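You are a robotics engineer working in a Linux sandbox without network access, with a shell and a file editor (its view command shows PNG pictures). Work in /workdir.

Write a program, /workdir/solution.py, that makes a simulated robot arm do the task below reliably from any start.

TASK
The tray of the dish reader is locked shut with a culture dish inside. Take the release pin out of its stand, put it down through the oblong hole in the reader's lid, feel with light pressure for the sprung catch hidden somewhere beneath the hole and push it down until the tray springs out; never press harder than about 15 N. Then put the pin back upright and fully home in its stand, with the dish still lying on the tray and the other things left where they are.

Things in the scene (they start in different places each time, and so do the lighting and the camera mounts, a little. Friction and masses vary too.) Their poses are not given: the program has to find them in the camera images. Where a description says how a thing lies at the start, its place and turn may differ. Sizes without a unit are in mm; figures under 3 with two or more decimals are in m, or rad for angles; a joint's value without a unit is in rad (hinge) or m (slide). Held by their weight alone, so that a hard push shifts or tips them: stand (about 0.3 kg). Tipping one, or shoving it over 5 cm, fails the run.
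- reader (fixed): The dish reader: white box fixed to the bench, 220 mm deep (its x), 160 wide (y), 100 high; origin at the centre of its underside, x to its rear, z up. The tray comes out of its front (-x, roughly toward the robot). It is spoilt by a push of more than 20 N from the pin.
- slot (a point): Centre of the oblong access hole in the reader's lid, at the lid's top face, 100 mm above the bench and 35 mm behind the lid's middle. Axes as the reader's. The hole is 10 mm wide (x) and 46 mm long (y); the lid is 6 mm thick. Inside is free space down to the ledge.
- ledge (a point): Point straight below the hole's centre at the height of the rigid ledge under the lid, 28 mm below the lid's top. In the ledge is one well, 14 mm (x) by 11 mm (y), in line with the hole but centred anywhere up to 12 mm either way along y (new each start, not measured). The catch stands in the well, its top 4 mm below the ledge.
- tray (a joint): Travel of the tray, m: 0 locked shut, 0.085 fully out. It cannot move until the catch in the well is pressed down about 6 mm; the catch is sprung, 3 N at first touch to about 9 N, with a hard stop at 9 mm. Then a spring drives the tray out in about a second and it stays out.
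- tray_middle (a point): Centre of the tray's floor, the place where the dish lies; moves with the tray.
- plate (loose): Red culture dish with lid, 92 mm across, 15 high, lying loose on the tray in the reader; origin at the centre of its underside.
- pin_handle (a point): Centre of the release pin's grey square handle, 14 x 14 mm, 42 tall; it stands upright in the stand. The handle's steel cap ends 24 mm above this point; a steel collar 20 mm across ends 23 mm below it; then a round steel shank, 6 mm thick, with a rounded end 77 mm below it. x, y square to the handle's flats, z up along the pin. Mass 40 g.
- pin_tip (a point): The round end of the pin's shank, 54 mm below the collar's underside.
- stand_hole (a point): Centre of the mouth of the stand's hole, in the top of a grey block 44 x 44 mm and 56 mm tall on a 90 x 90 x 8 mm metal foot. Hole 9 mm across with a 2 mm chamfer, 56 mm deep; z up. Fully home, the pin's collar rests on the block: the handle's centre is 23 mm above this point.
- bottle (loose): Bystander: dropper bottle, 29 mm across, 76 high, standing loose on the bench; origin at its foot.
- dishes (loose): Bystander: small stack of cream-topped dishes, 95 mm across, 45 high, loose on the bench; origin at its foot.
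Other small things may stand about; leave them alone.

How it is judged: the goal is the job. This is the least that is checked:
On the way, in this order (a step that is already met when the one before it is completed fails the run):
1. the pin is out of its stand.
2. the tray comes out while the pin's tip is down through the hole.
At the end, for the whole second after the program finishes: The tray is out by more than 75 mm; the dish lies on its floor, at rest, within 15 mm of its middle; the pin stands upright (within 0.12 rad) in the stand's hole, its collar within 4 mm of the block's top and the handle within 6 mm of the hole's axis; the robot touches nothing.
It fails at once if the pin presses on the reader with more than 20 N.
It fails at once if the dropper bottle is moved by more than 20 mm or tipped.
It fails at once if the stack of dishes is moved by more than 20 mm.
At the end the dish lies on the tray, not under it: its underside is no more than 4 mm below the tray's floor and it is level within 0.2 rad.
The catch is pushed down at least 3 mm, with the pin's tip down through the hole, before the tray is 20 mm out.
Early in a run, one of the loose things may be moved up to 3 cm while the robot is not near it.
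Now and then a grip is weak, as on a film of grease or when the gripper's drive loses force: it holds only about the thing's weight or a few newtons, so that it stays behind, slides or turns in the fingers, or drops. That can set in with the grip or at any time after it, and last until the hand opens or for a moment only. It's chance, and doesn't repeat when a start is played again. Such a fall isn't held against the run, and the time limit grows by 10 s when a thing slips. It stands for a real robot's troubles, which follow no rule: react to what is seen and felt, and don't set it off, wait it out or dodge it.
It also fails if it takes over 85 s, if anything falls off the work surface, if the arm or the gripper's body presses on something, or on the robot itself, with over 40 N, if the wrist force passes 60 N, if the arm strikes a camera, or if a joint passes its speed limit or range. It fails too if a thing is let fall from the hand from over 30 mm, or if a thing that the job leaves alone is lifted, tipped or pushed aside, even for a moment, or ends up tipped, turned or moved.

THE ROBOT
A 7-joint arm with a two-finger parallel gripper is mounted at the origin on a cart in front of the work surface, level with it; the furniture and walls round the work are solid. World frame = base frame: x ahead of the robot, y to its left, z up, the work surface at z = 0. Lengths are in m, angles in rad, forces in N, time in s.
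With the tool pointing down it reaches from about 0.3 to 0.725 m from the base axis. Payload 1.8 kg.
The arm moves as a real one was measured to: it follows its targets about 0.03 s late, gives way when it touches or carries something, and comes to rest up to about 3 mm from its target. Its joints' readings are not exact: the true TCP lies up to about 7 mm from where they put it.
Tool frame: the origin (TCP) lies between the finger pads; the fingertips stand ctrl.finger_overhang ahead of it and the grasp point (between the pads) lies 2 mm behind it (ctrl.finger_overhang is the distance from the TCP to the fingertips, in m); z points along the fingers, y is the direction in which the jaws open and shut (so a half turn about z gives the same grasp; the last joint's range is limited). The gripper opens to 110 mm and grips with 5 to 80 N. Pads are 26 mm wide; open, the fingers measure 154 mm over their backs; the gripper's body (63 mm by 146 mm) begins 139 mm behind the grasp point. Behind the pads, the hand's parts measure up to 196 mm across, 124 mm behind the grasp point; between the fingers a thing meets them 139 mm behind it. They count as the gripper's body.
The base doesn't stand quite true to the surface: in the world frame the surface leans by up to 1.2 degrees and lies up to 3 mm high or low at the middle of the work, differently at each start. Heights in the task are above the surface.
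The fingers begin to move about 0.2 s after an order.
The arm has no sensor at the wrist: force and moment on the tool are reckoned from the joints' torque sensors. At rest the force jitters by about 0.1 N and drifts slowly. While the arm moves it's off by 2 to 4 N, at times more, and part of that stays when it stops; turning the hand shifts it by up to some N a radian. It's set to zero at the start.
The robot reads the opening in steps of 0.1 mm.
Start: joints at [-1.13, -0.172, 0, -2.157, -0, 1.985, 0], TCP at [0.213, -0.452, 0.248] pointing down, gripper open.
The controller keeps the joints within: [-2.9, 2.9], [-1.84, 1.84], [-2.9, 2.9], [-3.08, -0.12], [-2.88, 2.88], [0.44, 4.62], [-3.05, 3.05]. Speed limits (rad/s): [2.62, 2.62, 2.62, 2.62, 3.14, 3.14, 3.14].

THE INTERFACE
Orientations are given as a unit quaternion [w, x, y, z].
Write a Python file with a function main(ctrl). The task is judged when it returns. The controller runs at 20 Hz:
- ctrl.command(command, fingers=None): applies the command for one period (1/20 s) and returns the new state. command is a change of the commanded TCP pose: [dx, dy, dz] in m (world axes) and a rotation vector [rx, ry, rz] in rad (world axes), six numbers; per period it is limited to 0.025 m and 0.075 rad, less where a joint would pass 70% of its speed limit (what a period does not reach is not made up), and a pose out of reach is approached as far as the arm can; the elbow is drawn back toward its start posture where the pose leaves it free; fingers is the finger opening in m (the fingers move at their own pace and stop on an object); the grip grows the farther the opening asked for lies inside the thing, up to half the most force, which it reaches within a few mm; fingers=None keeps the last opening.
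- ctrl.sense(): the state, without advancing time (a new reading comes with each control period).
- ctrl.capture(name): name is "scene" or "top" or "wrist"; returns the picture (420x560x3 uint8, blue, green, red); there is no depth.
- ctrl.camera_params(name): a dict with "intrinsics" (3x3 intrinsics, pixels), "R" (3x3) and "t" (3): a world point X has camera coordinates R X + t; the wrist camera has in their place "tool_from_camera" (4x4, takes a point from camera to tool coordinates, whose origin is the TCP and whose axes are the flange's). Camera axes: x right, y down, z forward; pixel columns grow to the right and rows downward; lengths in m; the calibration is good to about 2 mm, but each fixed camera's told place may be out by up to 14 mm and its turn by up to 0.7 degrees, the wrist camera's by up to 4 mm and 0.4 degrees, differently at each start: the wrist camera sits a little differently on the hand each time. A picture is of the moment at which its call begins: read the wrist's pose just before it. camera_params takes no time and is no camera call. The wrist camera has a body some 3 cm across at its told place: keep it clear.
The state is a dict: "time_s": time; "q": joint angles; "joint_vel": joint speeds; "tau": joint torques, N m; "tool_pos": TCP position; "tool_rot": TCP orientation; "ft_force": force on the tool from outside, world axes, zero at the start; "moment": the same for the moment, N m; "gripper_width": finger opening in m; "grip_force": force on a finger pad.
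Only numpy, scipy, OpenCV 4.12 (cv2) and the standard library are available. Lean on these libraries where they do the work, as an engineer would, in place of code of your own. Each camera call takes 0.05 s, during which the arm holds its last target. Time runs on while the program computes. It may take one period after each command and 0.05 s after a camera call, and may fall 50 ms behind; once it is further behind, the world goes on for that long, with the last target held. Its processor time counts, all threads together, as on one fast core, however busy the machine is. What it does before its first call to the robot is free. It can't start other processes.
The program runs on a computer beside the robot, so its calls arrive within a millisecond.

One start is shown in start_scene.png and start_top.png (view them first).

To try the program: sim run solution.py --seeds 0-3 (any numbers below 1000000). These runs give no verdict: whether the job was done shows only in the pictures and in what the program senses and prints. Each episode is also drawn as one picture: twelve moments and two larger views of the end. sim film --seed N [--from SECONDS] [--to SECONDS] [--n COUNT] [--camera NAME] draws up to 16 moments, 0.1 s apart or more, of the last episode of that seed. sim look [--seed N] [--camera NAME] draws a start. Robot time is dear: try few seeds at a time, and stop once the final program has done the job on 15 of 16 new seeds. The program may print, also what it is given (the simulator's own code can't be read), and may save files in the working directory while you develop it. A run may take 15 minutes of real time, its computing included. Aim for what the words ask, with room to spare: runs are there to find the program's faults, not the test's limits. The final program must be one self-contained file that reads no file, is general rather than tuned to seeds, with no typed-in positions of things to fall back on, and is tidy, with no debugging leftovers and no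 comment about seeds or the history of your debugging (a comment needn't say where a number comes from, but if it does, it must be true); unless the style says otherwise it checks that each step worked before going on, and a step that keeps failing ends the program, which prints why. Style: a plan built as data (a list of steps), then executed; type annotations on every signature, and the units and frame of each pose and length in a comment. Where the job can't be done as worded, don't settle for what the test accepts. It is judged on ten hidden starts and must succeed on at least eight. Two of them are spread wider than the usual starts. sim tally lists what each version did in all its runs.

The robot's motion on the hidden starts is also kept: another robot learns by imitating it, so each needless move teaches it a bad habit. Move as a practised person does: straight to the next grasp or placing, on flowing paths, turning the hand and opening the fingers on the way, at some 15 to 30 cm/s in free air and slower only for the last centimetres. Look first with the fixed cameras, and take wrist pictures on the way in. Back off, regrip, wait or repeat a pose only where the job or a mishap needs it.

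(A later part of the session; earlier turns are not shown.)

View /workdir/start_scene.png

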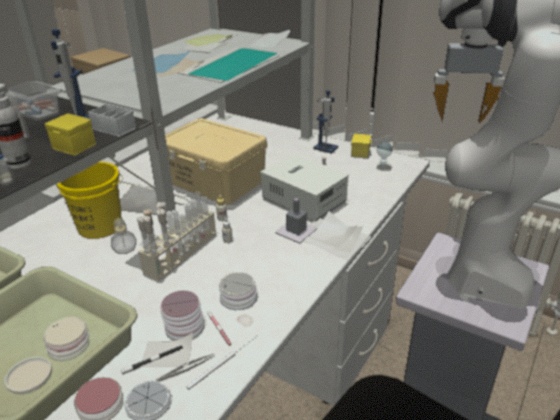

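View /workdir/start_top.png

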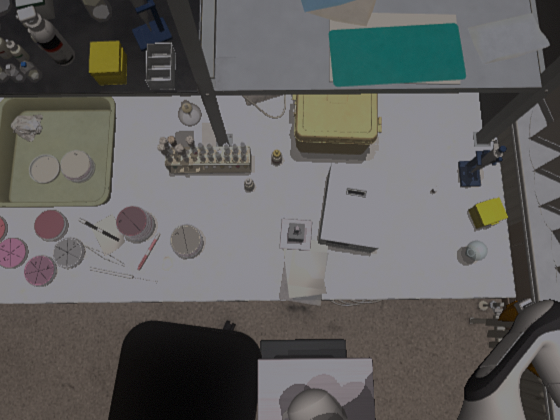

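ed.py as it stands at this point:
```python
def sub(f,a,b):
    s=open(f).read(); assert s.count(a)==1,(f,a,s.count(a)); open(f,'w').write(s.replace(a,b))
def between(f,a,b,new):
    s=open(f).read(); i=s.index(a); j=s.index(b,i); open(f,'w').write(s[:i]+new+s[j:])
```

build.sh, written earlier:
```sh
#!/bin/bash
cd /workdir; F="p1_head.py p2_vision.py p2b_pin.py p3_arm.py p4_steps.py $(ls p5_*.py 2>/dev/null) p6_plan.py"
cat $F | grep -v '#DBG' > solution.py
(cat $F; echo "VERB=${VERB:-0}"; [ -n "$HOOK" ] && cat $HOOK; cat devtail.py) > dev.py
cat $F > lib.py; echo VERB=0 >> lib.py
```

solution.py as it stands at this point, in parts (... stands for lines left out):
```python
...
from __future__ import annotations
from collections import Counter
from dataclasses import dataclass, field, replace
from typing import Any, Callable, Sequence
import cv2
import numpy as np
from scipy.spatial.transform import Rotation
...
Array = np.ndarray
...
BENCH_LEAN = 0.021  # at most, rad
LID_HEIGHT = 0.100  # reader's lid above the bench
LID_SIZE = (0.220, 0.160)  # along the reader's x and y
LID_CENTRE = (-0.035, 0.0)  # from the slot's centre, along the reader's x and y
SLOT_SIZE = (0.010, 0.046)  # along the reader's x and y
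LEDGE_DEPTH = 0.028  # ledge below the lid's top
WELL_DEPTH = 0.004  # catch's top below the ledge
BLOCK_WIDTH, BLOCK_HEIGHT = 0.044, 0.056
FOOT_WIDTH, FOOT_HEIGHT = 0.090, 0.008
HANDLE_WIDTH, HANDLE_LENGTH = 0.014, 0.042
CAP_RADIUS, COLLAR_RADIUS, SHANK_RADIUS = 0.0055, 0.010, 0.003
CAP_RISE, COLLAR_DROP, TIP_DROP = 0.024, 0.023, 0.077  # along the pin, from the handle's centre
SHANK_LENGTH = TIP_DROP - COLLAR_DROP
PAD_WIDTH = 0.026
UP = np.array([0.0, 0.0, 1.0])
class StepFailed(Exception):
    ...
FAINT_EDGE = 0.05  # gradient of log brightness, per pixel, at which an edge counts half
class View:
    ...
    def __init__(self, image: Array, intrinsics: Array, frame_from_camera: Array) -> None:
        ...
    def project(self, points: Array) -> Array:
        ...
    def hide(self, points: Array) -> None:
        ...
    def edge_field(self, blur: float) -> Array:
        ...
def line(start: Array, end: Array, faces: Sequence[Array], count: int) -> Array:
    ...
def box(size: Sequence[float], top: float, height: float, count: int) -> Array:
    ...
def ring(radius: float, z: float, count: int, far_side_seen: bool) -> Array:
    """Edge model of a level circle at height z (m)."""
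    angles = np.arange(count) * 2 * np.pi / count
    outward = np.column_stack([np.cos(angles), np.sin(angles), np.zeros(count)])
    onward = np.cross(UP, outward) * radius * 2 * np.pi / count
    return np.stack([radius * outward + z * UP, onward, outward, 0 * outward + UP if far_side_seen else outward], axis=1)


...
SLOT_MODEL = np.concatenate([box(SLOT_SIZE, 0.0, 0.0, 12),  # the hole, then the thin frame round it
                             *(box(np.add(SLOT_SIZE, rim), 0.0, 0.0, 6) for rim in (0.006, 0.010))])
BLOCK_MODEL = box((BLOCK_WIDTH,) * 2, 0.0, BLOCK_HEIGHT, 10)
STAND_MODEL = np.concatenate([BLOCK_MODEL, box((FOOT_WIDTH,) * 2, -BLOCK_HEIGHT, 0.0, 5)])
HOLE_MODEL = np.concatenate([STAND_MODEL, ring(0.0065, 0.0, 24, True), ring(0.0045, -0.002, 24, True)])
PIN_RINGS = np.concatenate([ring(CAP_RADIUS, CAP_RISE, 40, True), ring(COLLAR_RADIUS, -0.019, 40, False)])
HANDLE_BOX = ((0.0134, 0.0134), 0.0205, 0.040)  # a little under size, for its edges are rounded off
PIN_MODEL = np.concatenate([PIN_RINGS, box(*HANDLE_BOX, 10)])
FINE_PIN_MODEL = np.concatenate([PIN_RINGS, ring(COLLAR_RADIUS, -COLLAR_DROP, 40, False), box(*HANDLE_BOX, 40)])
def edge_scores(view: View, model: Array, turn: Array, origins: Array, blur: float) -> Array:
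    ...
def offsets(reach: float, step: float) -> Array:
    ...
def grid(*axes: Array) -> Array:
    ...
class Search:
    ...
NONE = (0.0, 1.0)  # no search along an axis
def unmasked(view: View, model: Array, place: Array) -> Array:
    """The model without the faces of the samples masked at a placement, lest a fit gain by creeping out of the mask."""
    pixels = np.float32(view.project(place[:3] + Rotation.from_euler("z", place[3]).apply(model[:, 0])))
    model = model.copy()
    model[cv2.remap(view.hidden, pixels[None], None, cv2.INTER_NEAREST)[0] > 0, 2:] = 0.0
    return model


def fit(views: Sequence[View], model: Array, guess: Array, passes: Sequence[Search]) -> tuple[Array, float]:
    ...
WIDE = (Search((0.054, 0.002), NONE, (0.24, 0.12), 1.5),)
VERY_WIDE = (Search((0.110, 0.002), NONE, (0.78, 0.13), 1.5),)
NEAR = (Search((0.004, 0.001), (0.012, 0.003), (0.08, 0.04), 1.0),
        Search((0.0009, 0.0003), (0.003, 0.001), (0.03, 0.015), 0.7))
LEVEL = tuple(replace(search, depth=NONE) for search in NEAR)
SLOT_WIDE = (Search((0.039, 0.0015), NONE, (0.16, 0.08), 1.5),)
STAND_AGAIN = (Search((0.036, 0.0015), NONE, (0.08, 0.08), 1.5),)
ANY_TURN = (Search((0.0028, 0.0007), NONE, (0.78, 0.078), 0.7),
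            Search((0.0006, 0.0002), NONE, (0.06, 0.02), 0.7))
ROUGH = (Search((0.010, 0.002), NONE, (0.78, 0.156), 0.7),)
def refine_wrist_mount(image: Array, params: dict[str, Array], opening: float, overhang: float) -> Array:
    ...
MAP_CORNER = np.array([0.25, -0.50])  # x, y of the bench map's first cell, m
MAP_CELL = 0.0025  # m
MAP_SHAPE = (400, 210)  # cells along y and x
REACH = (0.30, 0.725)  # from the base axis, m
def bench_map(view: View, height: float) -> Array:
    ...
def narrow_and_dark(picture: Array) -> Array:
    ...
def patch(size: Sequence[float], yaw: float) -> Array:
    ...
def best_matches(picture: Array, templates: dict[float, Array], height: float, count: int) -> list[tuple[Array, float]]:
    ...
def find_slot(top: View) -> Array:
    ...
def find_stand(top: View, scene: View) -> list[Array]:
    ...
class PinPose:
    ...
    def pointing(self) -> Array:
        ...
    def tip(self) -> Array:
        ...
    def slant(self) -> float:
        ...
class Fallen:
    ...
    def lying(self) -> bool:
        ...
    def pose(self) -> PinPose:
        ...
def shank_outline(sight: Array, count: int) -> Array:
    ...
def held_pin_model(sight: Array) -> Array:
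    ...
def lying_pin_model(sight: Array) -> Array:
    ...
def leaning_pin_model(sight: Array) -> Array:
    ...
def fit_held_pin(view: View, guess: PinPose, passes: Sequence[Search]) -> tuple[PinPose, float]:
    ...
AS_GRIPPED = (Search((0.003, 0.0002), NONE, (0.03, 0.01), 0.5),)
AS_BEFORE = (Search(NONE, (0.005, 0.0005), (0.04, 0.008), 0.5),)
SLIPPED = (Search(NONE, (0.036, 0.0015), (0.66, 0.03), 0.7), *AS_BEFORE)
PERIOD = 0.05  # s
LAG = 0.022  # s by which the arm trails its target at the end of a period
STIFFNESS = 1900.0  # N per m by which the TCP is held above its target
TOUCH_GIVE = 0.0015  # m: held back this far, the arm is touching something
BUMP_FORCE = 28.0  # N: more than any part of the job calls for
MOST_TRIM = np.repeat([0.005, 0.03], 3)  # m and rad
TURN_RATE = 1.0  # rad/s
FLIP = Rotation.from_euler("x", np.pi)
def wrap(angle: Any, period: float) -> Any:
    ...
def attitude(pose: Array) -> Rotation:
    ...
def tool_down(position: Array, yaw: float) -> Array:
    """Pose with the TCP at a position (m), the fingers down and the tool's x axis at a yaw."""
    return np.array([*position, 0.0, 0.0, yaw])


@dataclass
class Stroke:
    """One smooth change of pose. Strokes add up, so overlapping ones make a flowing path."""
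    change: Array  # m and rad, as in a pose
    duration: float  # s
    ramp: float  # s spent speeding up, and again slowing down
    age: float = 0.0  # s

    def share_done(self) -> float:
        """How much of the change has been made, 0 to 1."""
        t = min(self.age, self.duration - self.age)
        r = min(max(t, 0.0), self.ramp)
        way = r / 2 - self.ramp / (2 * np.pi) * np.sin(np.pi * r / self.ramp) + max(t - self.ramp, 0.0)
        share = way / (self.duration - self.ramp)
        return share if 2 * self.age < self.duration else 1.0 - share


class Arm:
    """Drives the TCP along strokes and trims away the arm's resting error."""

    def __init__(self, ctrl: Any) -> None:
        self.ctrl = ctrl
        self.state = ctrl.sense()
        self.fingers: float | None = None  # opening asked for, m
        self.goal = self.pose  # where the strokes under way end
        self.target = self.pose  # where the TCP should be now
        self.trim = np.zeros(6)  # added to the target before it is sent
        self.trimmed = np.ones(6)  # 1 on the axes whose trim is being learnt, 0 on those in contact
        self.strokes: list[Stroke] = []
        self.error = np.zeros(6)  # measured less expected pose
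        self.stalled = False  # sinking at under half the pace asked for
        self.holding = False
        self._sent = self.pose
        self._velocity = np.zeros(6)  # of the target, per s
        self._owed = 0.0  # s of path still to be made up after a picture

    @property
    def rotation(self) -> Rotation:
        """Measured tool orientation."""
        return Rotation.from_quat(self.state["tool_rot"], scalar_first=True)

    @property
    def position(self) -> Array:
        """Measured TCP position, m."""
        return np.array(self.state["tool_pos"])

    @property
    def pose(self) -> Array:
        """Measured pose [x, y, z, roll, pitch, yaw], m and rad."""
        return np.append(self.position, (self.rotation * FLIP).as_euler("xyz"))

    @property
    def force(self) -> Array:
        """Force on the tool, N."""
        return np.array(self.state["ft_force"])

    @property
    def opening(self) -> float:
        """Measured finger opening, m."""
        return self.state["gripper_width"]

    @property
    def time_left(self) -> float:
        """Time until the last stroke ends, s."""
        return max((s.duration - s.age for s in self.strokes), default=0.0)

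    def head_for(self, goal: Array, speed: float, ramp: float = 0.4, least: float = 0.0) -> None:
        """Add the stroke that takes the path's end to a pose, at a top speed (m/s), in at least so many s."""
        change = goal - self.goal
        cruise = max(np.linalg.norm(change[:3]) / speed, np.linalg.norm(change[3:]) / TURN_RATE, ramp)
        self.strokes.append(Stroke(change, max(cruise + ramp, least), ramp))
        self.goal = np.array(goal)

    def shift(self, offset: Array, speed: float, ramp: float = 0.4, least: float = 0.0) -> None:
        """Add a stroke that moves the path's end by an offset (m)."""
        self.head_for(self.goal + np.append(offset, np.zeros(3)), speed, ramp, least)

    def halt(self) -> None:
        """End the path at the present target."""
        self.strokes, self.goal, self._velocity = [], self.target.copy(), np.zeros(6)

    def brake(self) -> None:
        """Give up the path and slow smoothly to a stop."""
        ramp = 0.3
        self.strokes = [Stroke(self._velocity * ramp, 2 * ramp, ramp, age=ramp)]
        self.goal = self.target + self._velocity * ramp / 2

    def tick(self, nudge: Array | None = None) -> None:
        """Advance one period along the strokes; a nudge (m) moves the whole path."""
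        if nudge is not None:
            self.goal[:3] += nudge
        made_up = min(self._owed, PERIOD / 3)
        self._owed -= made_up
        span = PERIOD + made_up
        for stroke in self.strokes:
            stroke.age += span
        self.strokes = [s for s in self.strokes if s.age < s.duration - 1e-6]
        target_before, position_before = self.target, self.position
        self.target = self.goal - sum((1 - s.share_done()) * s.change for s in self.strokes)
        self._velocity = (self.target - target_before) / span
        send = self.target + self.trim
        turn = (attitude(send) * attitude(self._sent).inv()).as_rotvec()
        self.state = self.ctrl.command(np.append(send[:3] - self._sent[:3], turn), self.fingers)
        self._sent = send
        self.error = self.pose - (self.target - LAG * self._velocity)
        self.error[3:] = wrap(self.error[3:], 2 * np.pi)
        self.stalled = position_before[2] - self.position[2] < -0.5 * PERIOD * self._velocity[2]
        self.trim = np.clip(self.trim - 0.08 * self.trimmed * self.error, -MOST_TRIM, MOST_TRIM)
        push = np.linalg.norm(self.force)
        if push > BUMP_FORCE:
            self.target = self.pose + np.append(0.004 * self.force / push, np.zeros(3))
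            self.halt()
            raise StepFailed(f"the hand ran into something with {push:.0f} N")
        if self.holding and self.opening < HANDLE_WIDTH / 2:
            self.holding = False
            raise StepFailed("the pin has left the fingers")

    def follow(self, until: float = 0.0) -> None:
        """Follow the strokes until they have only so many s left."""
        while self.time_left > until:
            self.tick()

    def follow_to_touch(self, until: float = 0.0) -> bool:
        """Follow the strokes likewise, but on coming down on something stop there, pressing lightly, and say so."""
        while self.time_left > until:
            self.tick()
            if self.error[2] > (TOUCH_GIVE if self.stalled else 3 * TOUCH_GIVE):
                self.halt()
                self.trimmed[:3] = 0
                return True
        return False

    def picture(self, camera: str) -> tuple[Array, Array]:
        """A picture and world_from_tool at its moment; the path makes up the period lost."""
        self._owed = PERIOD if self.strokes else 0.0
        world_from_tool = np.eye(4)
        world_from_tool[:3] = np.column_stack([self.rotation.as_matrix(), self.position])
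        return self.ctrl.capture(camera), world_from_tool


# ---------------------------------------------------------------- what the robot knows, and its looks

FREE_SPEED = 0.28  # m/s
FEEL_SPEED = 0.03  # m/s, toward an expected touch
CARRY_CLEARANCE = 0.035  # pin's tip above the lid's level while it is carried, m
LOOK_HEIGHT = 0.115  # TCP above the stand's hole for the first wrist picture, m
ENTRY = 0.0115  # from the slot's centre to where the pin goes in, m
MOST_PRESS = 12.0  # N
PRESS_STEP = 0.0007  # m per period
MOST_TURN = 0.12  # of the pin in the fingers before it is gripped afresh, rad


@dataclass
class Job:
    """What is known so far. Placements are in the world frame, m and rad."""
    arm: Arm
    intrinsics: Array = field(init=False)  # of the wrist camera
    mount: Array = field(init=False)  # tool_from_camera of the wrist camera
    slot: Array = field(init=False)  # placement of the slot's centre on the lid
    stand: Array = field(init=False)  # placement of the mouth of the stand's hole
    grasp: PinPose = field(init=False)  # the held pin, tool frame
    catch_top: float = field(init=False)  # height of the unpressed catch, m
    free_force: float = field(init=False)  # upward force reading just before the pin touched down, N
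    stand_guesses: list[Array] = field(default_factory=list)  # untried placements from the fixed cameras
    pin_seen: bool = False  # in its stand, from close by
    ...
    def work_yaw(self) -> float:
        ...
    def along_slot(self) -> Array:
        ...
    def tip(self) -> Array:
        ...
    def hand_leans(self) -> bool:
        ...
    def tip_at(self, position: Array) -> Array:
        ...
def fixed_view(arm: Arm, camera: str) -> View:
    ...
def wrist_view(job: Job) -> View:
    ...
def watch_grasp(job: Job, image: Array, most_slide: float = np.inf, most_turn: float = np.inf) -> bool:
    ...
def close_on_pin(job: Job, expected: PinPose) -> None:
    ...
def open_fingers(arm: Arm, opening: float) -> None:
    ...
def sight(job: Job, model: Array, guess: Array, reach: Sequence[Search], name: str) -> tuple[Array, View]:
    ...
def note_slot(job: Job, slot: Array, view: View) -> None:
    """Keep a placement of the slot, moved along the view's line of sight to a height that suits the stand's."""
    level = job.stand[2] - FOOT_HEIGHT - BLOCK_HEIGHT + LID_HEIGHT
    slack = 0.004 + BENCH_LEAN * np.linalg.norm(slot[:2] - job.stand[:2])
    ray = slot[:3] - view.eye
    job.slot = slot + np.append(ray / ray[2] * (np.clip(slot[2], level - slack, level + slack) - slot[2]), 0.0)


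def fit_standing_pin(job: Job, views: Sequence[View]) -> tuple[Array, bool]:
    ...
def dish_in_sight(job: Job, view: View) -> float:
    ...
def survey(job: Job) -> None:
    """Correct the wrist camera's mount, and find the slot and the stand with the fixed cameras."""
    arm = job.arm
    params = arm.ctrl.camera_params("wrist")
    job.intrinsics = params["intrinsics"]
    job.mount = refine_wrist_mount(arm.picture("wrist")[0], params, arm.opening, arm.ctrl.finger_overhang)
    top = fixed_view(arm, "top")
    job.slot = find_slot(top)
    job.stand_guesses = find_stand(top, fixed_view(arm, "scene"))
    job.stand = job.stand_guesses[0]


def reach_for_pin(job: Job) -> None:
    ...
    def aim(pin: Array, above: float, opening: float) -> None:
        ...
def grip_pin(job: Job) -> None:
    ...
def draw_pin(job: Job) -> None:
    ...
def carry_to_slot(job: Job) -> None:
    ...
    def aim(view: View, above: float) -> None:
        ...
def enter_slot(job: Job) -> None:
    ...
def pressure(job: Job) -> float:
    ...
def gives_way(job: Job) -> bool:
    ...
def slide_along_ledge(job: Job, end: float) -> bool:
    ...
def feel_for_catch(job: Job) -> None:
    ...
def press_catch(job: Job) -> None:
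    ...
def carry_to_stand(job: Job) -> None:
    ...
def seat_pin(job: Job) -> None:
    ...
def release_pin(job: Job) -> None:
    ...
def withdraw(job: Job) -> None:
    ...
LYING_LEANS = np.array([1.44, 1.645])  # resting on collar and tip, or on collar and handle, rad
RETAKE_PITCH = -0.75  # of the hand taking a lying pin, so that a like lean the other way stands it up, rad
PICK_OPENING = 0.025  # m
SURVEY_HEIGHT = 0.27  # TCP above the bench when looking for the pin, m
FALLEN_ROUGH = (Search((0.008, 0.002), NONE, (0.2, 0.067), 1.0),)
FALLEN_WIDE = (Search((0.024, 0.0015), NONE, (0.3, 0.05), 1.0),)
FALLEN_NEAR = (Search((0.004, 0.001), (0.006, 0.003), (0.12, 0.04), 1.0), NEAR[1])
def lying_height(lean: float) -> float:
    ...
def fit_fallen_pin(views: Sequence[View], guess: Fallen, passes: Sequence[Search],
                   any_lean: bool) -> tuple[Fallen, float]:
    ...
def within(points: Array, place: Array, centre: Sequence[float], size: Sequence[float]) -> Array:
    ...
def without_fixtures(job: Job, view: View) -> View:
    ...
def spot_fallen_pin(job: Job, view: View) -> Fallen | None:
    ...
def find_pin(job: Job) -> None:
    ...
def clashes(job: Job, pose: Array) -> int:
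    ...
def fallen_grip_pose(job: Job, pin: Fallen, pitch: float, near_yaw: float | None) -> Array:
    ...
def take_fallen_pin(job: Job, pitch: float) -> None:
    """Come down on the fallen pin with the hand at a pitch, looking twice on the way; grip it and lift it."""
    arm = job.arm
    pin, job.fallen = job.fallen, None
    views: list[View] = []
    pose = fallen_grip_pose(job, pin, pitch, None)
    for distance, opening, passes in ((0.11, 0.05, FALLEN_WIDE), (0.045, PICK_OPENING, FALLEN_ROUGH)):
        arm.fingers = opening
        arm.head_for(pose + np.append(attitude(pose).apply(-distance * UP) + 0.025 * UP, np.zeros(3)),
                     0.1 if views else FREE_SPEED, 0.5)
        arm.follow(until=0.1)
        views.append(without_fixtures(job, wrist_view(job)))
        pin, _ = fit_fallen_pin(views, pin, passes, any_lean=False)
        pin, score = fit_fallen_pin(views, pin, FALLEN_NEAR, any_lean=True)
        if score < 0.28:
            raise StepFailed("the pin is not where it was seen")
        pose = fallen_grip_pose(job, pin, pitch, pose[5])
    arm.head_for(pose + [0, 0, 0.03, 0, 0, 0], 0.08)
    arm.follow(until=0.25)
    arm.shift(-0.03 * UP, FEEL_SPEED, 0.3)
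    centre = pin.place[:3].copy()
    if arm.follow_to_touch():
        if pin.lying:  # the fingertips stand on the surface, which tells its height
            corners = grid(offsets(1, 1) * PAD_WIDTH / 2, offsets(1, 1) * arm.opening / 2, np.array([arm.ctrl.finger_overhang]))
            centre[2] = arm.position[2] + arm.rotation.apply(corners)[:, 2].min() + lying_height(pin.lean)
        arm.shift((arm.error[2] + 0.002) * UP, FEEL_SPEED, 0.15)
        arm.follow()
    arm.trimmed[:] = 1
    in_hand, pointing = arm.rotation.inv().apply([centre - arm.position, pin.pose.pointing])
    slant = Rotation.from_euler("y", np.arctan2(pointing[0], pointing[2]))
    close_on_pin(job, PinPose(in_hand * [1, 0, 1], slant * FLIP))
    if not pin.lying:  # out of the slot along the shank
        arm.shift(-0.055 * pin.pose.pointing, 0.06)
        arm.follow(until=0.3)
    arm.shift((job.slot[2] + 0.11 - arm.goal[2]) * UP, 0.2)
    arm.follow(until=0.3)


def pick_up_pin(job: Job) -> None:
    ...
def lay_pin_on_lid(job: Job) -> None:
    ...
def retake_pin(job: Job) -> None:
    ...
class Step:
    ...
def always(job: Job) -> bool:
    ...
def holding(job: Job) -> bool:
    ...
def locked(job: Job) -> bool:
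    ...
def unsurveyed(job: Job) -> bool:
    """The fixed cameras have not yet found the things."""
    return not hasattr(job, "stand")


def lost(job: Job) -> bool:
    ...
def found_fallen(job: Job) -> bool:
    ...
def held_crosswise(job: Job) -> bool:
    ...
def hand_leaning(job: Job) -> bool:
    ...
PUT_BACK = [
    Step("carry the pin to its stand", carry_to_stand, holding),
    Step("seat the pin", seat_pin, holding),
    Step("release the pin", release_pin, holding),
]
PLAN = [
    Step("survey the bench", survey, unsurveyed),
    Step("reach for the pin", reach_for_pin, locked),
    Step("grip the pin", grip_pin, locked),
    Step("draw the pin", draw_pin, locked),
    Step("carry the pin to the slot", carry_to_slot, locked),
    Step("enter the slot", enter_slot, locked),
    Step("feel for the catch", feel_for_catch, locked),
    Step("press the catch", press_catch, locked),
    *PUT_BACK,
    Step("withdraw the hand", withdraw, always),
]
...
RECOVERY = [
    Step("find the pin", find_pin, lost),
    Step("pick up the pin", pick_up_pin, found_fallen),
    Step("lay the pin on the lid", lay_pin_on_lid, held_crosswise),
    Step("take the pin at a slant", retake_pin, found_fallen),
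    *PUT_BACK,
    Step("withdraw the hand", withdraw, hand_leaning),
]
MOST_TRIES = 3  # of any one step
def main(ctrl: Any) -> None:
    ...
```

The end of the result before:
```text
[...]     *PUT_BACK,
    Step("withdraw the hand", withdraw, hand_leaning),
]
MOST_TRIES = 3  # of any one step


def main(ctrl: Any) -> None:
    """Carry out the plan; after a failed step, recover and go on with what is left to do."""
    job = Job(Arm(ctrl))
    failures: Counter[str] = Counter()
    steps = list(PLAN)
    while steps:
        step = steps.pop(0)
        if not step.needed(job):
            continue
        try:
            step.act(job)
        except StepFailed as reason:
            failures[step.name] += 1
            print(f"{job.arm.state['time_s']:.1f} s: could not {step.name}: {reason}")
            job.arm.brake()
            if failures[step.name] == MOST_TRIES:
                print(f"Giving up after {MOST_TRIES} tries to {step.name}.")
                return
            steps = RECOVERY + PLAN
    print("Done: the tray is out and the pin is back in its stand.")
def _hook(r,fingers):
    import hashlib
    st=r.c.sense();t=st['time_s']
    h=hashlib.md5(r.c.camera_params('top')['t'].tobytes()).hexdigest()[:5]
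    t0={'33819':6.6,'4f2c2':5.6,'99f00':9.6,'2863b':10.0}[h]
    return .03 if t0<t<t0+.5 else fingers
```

```bash
cd /workdir; grep -n DBG p*.py | cut -c1-220; ls -t *.txt | head; grep -v ' red \| grasp' o1.txt | head -80; cat build.sh
```

```text
p2_vision.py:239:    find_slot.dbg = sorted(r[0] for r in ranked)[::-1]  #DBG
p2_vision.py:256:    find_stand.dbg = sorted(r[0] for r in ranked)[::-1]  #DBG
p4_steps.py:90:    print(f"  {job.arm.state['time_s']:.2f} grasp", seen.centre*1e3, round(seen.slant,3), seen.tip*1e3, round(score,3))  #DBG
p4_steps.py:113:    print(f"  {arm.state['time_s']:.2f} gripped", arm.opening, arm.state['grip_force'], job.grasp.centre*1e3, job.grasp.slant, _)  #DBG
p4_steps.py:131:        print(f"  {job.arm.state['time_s']:.2f} {name}", place, round(score,3), job.arm.position)  #DBG
p4_steps.py:149:    print(f"  {job.arm.state['time_s']:.2f} pin", pin, round(score,3))  #DBG
p4_steps.py:173:    print('  survey', job.slot, job.stand, np.array(find_slot.dbg[:2]), np.array(find_stand.dbg[:2]))  #DBG
p4_steps.py:198:    print(f"  {arm.state['time_s']:.2f} stand", job.stand, round(_,3), arm.position)  #DBG
p4_steps.py:244:    print(f"  {arm.state['time_s']:.2f} slot", job.slot, round(_,3), job.tip)  #DBG
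p4_steps.py:256:    print(f"  {arm.state['time_s']:.2f} touch", touched, depth, arm.error[:3]*1e3, arm.force)  #DBG
p4_steps.py:288:        print(f"    {arm.state['time_s']:.2f} sl", (job.tip-job.slot[:3])@job.along_slot*1e3//.1/10, round((job.tip[2]-ledge)*1e3,2), (arm.error[:3]*1e3).round(1), arm.force.round(1)) if VERB else 0 #DBG
p4_steps.py:316:    print(f"  {arm.state['time_s']:.2f} found at", (job.tip-job.slot[:3])@job.along_slot*1e3, (job.slot[2]-job.catch_top)*1e3)  #DBG
p4_steps.py:324:        print(f"  {arm.state['time_s']:.2f} red", round(red,3), round((job.catch_top-job.tip[2])*1e3,1), round(STIFFNESS*arm.error[2],1), round(arm.force[2]-job.free_force,1))  #DBG
p4_steps.py:360:    print(f"  {arm.state['time_s']:.2f} stand", stand, round(score,3), (stand-job.stand)*1e3, job.tip)  #DBG
p4_steps.py:385:    print(f"  {arm.state['time_s']:.2f} seat", depth, arm.error[:3]*1e3, arm.force)  #DBG
p5_recover.py:69:    print(f"  {job.arm.state['time_s']:.2f} spot", pin, round(score,3), [(t[0].place.round(2).tolist(), round(t[0].lean,2), round(t[1],2)) for t in trials[:3]])  #DBG
p5_recover.py:98:        print('  slot', slot, score)  #DBG
p5_recover.py:154:        print(f"  {arm.state['time_s']:.2f} fallen", pin, round(score,3), pose)  #DBG
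o1.txt
seed 20: ran (18.12 s, 0.17 s of it while the program computed)
  peaks (forces smoothed over 0.04 s; joint_speed as a share of its limit): {'wrist_N': 7.52, 'joint_speed': 0.28}
  printed:
      survey [ 0.6  -0.18  0.1   0.  ] [ 0.568   0.0585  0.064  -0.18  ] [1.6048 1.1831] [1.3097 1.0382]
      2.70 stand [ 0.5698  0.0767  0.069  -0.195 ] 0.299 [0.561  0.0478 0.1794]
      2.80 pin [0.5684 0.0762 0.092  0.079 ] 0.411
      3.30 stand [ 0.5698  0.0772  0.067  -0.195 ] 0.295 [0.5683 0.0695 0.1494]
      3.40 pin [0.5684 0.0768 0.09   0.137 ] 0.409
      4.50 gripped 0.011868 39.9966704883451 [-0.4  0.   0. ] 0.0 0.30423954129219055
      6.35 slot [ 0.6022 -0.1558  0.09    0.025 ] 0.679 [ 0.5982 -0.1364  0.2115]
      6.60 slot [ 0.6019 -0.1564  0.0941  0.025 ] 0.613 [ 0.6    -0.1458  0.134 ]
      8.40 touch True 0.017065395856135687 [ 0.2465 -0.1126  2.2744] [0.099  0.7698 6.5888]
      9.35 found at 1.6023274543117962 21.06539585613569
      13.30 stand [ 0.5692  0.0772  0.067  -0.18  ] 0.263 [-0.6  0.   0.  15. ] [0.5696 0.0763 0.0997]
      15.40 seat 0.055116728331349674 [0.3782 0.0137 2.7232] [-1.7446  0.4206 13.7429]
      16.60 pin [ 0.5692  0.0777  0.09   -0.102 ] 0.394
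    Done: the tray is out and the pin is back in its stand.
    id dd3bb
seed 21: ran (19.15 s, 0.15 s of it while the program computed)
  peaks (forces smoothed over 0.04 s; joint_speed as a share of its limit): {'wrist_N': 9.58, 'joint_speed': 0.36}
  printed:
      survey [ 0.6475 -0.145   0.1    -0.2   ] [0.4875 0.0625 0.064  0.54  ] [1.6429 1.151 ] [1.3904 1.097 ]
      2.55 stand [0.4732 0.053  0.065  0.485 ] 0.497 [0.48   0.0491 0.1804]
      2.65 pin [0.4748 0.0535 0.088  0.251 ] 0.432
      3.15 stand [0.4732 0.0528 0.066  0.485 ] 0.451 [0.4797 0.0564 0.1467]
      3.25 pin [0.4748 0.0533 0.089  0.289 ] 0.416
      4.35 gripped 0.011868 39.99157667687541 [0. 0. 0.] 0.0 0.3716762959957123
      6.25 slot [ 0.6333 -0.1457  0.099  -0.24  ] 0.767 [ 0.6459 -0.1031  0.2106]
      6.60 slot [ 0.6333 -0.1457  0.099  -0.24  ] 0.759 [ 0.6495 -0.1223  0.1325]
      8.70 touch True 0.026781378723767735 [ 0.0731 -0.0965  1.5586] [ 0.8027 -1.0701  5.2978]
      10.30 found at 8.584223184203136 30.781378723767737
      14.35 stand [0.4741 0.0525 0.066  0.5   ] 0.465 [ 0.9 -0.3  0.  15. ] [0.4728 0.0531 0.0992]
      16.45 seat 0.05478046425838516 [0.5366 0.2161 3.0594] [-0.1136  0.4649 11.7904]
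      17.65 pin [0.4755 0.0528 0.089  1.182 ] 0.43
    Done: the tray is out and the pin is back in its stand.
    id 40d79
seed 22: ran (19.61 s, 0.11 s of it while the program computed)
  peaks (forces smoothed over 0.04 s; joint_speed as a share of its limit): {'wrist_N': 8.22, 'joint_speed': 0.29}
  printed:
      survey [ 0.6025 -0.205   0.1     0.1   ] [0.5485 0.177  0.064  0.    ] [1.6318 0.8847] [1.5306 1.0858]
      3.05 stand [ 0.5498  0.1884  0.06   -0.015 ] 0.446 [0.5443 0.1686 0.1787]
      3.15 pin [ 0.5503  0.1889  0.083  -0.131 ] 0.442
      3.65 stand [ 0.5498  0.1884  0.061  -0.015 ] 0.449 [0.5497 0.1841 0.1434]
      3.75 pin [ 0.5505  0.1886  0.084  -0.151 ] 0.448
      4.85 gripped 0.011868 39.997100941836834 [0.4 0.  0. ] 0.0 0.44878384470939636
      7.15 slot [ 0.6093 -0.1918  0.095   0.1   ] 0.824 [ 0.5963 -0.155   0.2113]
      7.40 slot [ 0.6093 -0.1917  0.094   0.1   ] 0.785 [ 0.6003 -0.1718  0.1341]
      9.60 touch True 0.02902865394966682 [0.111  0.1054 2.3115] [0.6931 1.1319 6.8028]
      10.95 found at -7.032337961754969 29.250341867638404
      14.85 stand [ 0.5501  0.1881  0.061  -0.03  ] 0.363 [  0.3  -0.3   0.  -15. ] [0.5498 0.1874 0.0944]
      16.95 seat 0.05498913363090561 [ 0.4788 -0.2921  2.8503] [-4.0858  0.898  11.4761]
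      18.15 pin [0.5506 0.1878 0.084  0.184 ] 0.455
    Done: the tray is out and the pin is back in its stand.
    id 170d8
seed 23: ran (19.92 s, 0.17 s of it while the program computed)
  peaks (forces smoothed over 0.04 s; joint_speed as a share of its limit): {'wrist_N': 7.56, 'joint_speed': 0.34}
  printed:
      survey [ 0.625  -0.1575  0.1    -0.2   ] [ 0.5035  0.1995  0.064  -0.516 ] [1.6096 1.078 ] [1.5515 0.7948]
      3.05 stand [ 0.4998  0.2152  0.065  -0.436 ] 0.545 [0.5002 0.1904 0.1792]
      3.15 pin [ 0.4996  0.2156  0.088  -0.376 ] 0.391
      3.65 stand [ 0.4998  0.2152  0.065  -0.436 ] 0.487 [0.501  0.2096 0.1466]
      3.75 pin [ 0.4996  0.2154  0.088  -0.416 ] 0.407
      4.85 gripped 0.011868 40.00037821708247 [0.4   0.    0.004] -0.01 0.3454986810684204
      7.15 slot [ 0.626  -0.1397  0.102  -0.225 ] 0.781 [ 0.6254 -0.1091  0.2113]
      7.40 slot [ 0.626  -0.1394  0.1    -0.225 ] 0.652 [ 0.6318 -0.125   0.1348]
      9.40 touch True 0.023801318128307825 [0.3505 0.4275 1.5378] [-2.2161 -0.9566  5.5244]
      10.55 found at 2.763773165653821 27.801318128307827
      15.10 stand [ 0.4995  0.2155  0.065  -0.436 ] 0.343 [-0.3  0.3  0.   0. ] [0.4995 0.215  0.0987]
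      17.20 seat 0.05521433325862875 [0.4097 0.2593 2.6252] [-3.8127 -2.5114 13.0808]
      18.40 pin [ 0.4993  0.2157  0.088  -0.124 ] 0.431
    Done: the tray is out and the pin is back in its stand.
    id 51b98
seed 24: ran (35.93 s, 0.28 s of it while the program computed)
  peaks (forces smoothed over 0.04 s; joint_speed as a share of its limit): {'wrist_N': 8.61, 'joint_speed': 0.3}
  printed:
      survey [ 0.59  -0.155  0.1    0.   ] [0.4775 0.182  0.064  0.384 ] [1.5915 1.2382] [1.2895 1.0995]
      2.95 stand [0.4932 0.1721 0.06   0.449 ] 0.505 [0.4732 0.1718 0.1797]
      3.05 pin [0.4927 0.1719 0.083  0.019 ] 0.422
      3.55 stand [0.4931 0.1718 0.063  0.449 ] 0.507 [0.4875 0.1752 0.1432]
      3.65 pin [0.4924 0.1713 0.086  0.039 ] 0.409
#!/bin/bash
cd /workdir; F="p1_head.py p2_vision.py p2b_pin.py p3_arm.py p4_steps.py $(ls p5_*.py 2>/dev/null) p6_plan.py"
cat $F | grep -v '#DBG' > solution.py
(cat $F; echo "VERB=${VERB:-0}"; [ -n "$HOOK" ] && cat $HOOK; cat devtail.py) > dev.py
cat $F > lib.py; echo VERB=0 >> lib.py
```

```bash
cd /workdir; cat > e.py <<'EOF'
from ed import *
import re
sub('p4_steps.py','''    """Keep a placement of the slot, moved along the view's line of sight to a height that suits the stand's."""''',
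'''    """Keep a placement of the slot, moved along the line of sight halfway to the height that suits the stand's."""''')
sub('p4_steps.py','''    ray = slot[:3] - view.eye
    job.slot = slot + np.append(ray / ray[2] * (np.clip(slot[2], level - slack, level + slack) - slot[2]), 0.0)''',
'''    height = level + np.clip(slot[2] - level, -slack, slack) / 2
    ray = slot[:3] - view.eye
    job.slot = slot + np.append(ray / ray[2] * (height - slot[2]), 0.0)''')
s=open('p4_steps.py').read()
s=re.sub(r'(?<![\w.])sight\(job','locate(job',s)
open('p4_steps.py','w').write(s)
sub('p4_steps.py','''    pin_seen: bool = False''','''    surveyed: bool = False
    pin_seen: bool = False''')
sub('p4_steps.py','''    job.stand = job.stand_guesses[0]
''','''    job.stand, job.surveyed = job.stand_guesses[0], True
''')
sub('p6_plan.py','not hasattr(job, "stand")','not job.surveyed')
sub('p2_vision.py','''    """The model without the faces of the samples masked at a placement, lest a fit gain by creeping out of the mask."""''',
'''    """The model with the samples masked at a placement turned off, so a fit gains nothing by leaving the mask."""''')
sub('p2_vision.py','''    return np.stack([radius * outward + z * UP, onward, outward, 0 * outward + UP if far_side_seen else outward], axis=1)''',
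'''    other_face = np.tile(UP, (count, 1)) if far_side_seen else outward
    return np.stack([radius * outward + z * UP, onward, outward, other_face], axis=1)''')
sub('p5_recover.py','''            corners = grid(offsets(1, 1) * PAD_WIDTH / 2, offsets(1, 1) * arm.opening / 2, np.array([arm.ctrl.finger_overhang]))
''','''            halves = np.array([-0.5, 0.5])
            corners = grid(halves * PAD_WIDTH, halves * arm.opening, np.array([arm.ctrl.finger_overhang]))
''')
EOF
python3 e.py; HOOK=hook1.py ./build.sh; awk 'length>120{print FILENAME": "FNR": "length}' solution.py; python3 -m pyflakes solution.py 2>&1 | head; grep -n "sight(job" solution.py
python3 - <<'EOF'
import ast,re
s=open('/workdir/solution.py').read();t=ast.parse(s)
for n in ast.walk(t):
    if isinstance(n,ast.FunctionDef):
        if n.returns is None or any(a.annotation is None and a.arg!='self' for a in n.args.args): print('ann',n.name)
        if len(re.findall(r'\b'+n.name+r'\b',s))<2: print('unused',n.name)
    if isinstance(n,ast.Name) and isinstance(n.ctx,ast.Store) and len(re.findall(r'\b'+n.id+r'\b',s))<2: print('unused',n.id)
EOF
sim run dev.py --seeds 2-5 > o2.txt; grep -v ' red \| grasp' o2.txt | grep 'seed\|peaks\|could\|Done\|Giv\|touch\|fail'; ./build.sh
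```

View /workdir/start_scene.png

```text
724:def dish_in_sight(job: Job, view: View) -> float:
888:        before, red = red, dish_in_sight(job, fixed_view(arm, "scene"))
897:    job.tray_out = dish_in_sight(job, wrist_view(job)) > 0.008
unused main
seed 2: ran (52.76 s, 0.56 s of it while the program computed)
  peaks (forces smoothed over 0.04 s; joint_speed as a share of its limit): {'wrist_N': 11.84, 'joint_speed': 0.56}
    7.5 s: could not carry the pin to the slot: the pin has left the fingers
      42.28 touch True 0.03221027355564572 [0.3239 0.0033 2.1296] [-2.4413 -1.1618  6.9483]
    Done: the tray is out and the pin is back in its stand.
seed 3: ran (63.71 s, 1.11 s of it while the program computed)
  peaks (forces smoothed over 0.04 s; joint_speed as a share of its limit): {'wrist_N': 18.55, 'joint_speed': 0.68}
    6.5 s: could not carry the pin to the slot: the pin has left the fingers
    15.5 s: could not pick up the pin: the fingers closed to 0.4 mm, not on the handle
      53.23 touch True 0.028507912004661545 [ 0.3872 -0.0025  2.832 ] [-1.2185 -1.6341  4.0871]
    Done: the tray is out and the pin is back in its stand.
seed 4: ran (48.43 s, 5.53 s of it while the program computed)
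  peaks (forces smoothed over 0.04 s; joint_speed as a share of its limit): {'wrist_N': 7.34, 'joint_speed': 0.43}
      9.35 touch True 0.028446740107075416 [0.3949 0.3462 2.8924] [-0.3384  2.6269  8.1247]
    10.4 s: could not feel for the catch: the pin has slipped in the fingers
    10.6 s: could not carry the pin to its stand: the pin has left the fingers
    24.5 s: could not withdraw the hand: the pin is not seen at home in its stand
    31.6 s: could not find the pin: the pin is nowhere to be seen
    38.6 s: could not find the pin: the pin is nowhere to be seen
    46.5 s: could not find the pin: the pin is nowhere to be seen
    Giving up after 3 tries to find the pin.
seed 5: ran (35.63 s, 0.47 s of it while the program computed)
  peaks (forces smoothed over 0.04 s; joint_speed as a share of its limit): {'wrist_N': 8.04, 'joint_speed': 0.37}
      8.85 touch True 0.0346263351734525 [ 0.1492 -0.0329  2.7134] [ 1.1321 -0.747   7.0459]
    10.8 s: could not carry the pin to its stand: the pin has left the fingers
    27.4 s: could not seat the pin: the pin did not go home in the stand
    Done: the tray is out and the pin is back in its stand.
seed 2 drawn, picture: /workdir/pics/film_53_2.png
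seed 3 drawn, picture: /workdir/pics/film_53_3.png
seed 4 drawn, picture: /workdir/pics/film_53_4.png
seed 5 drawn, picture: /workdir/pics/film_53_5.png
```

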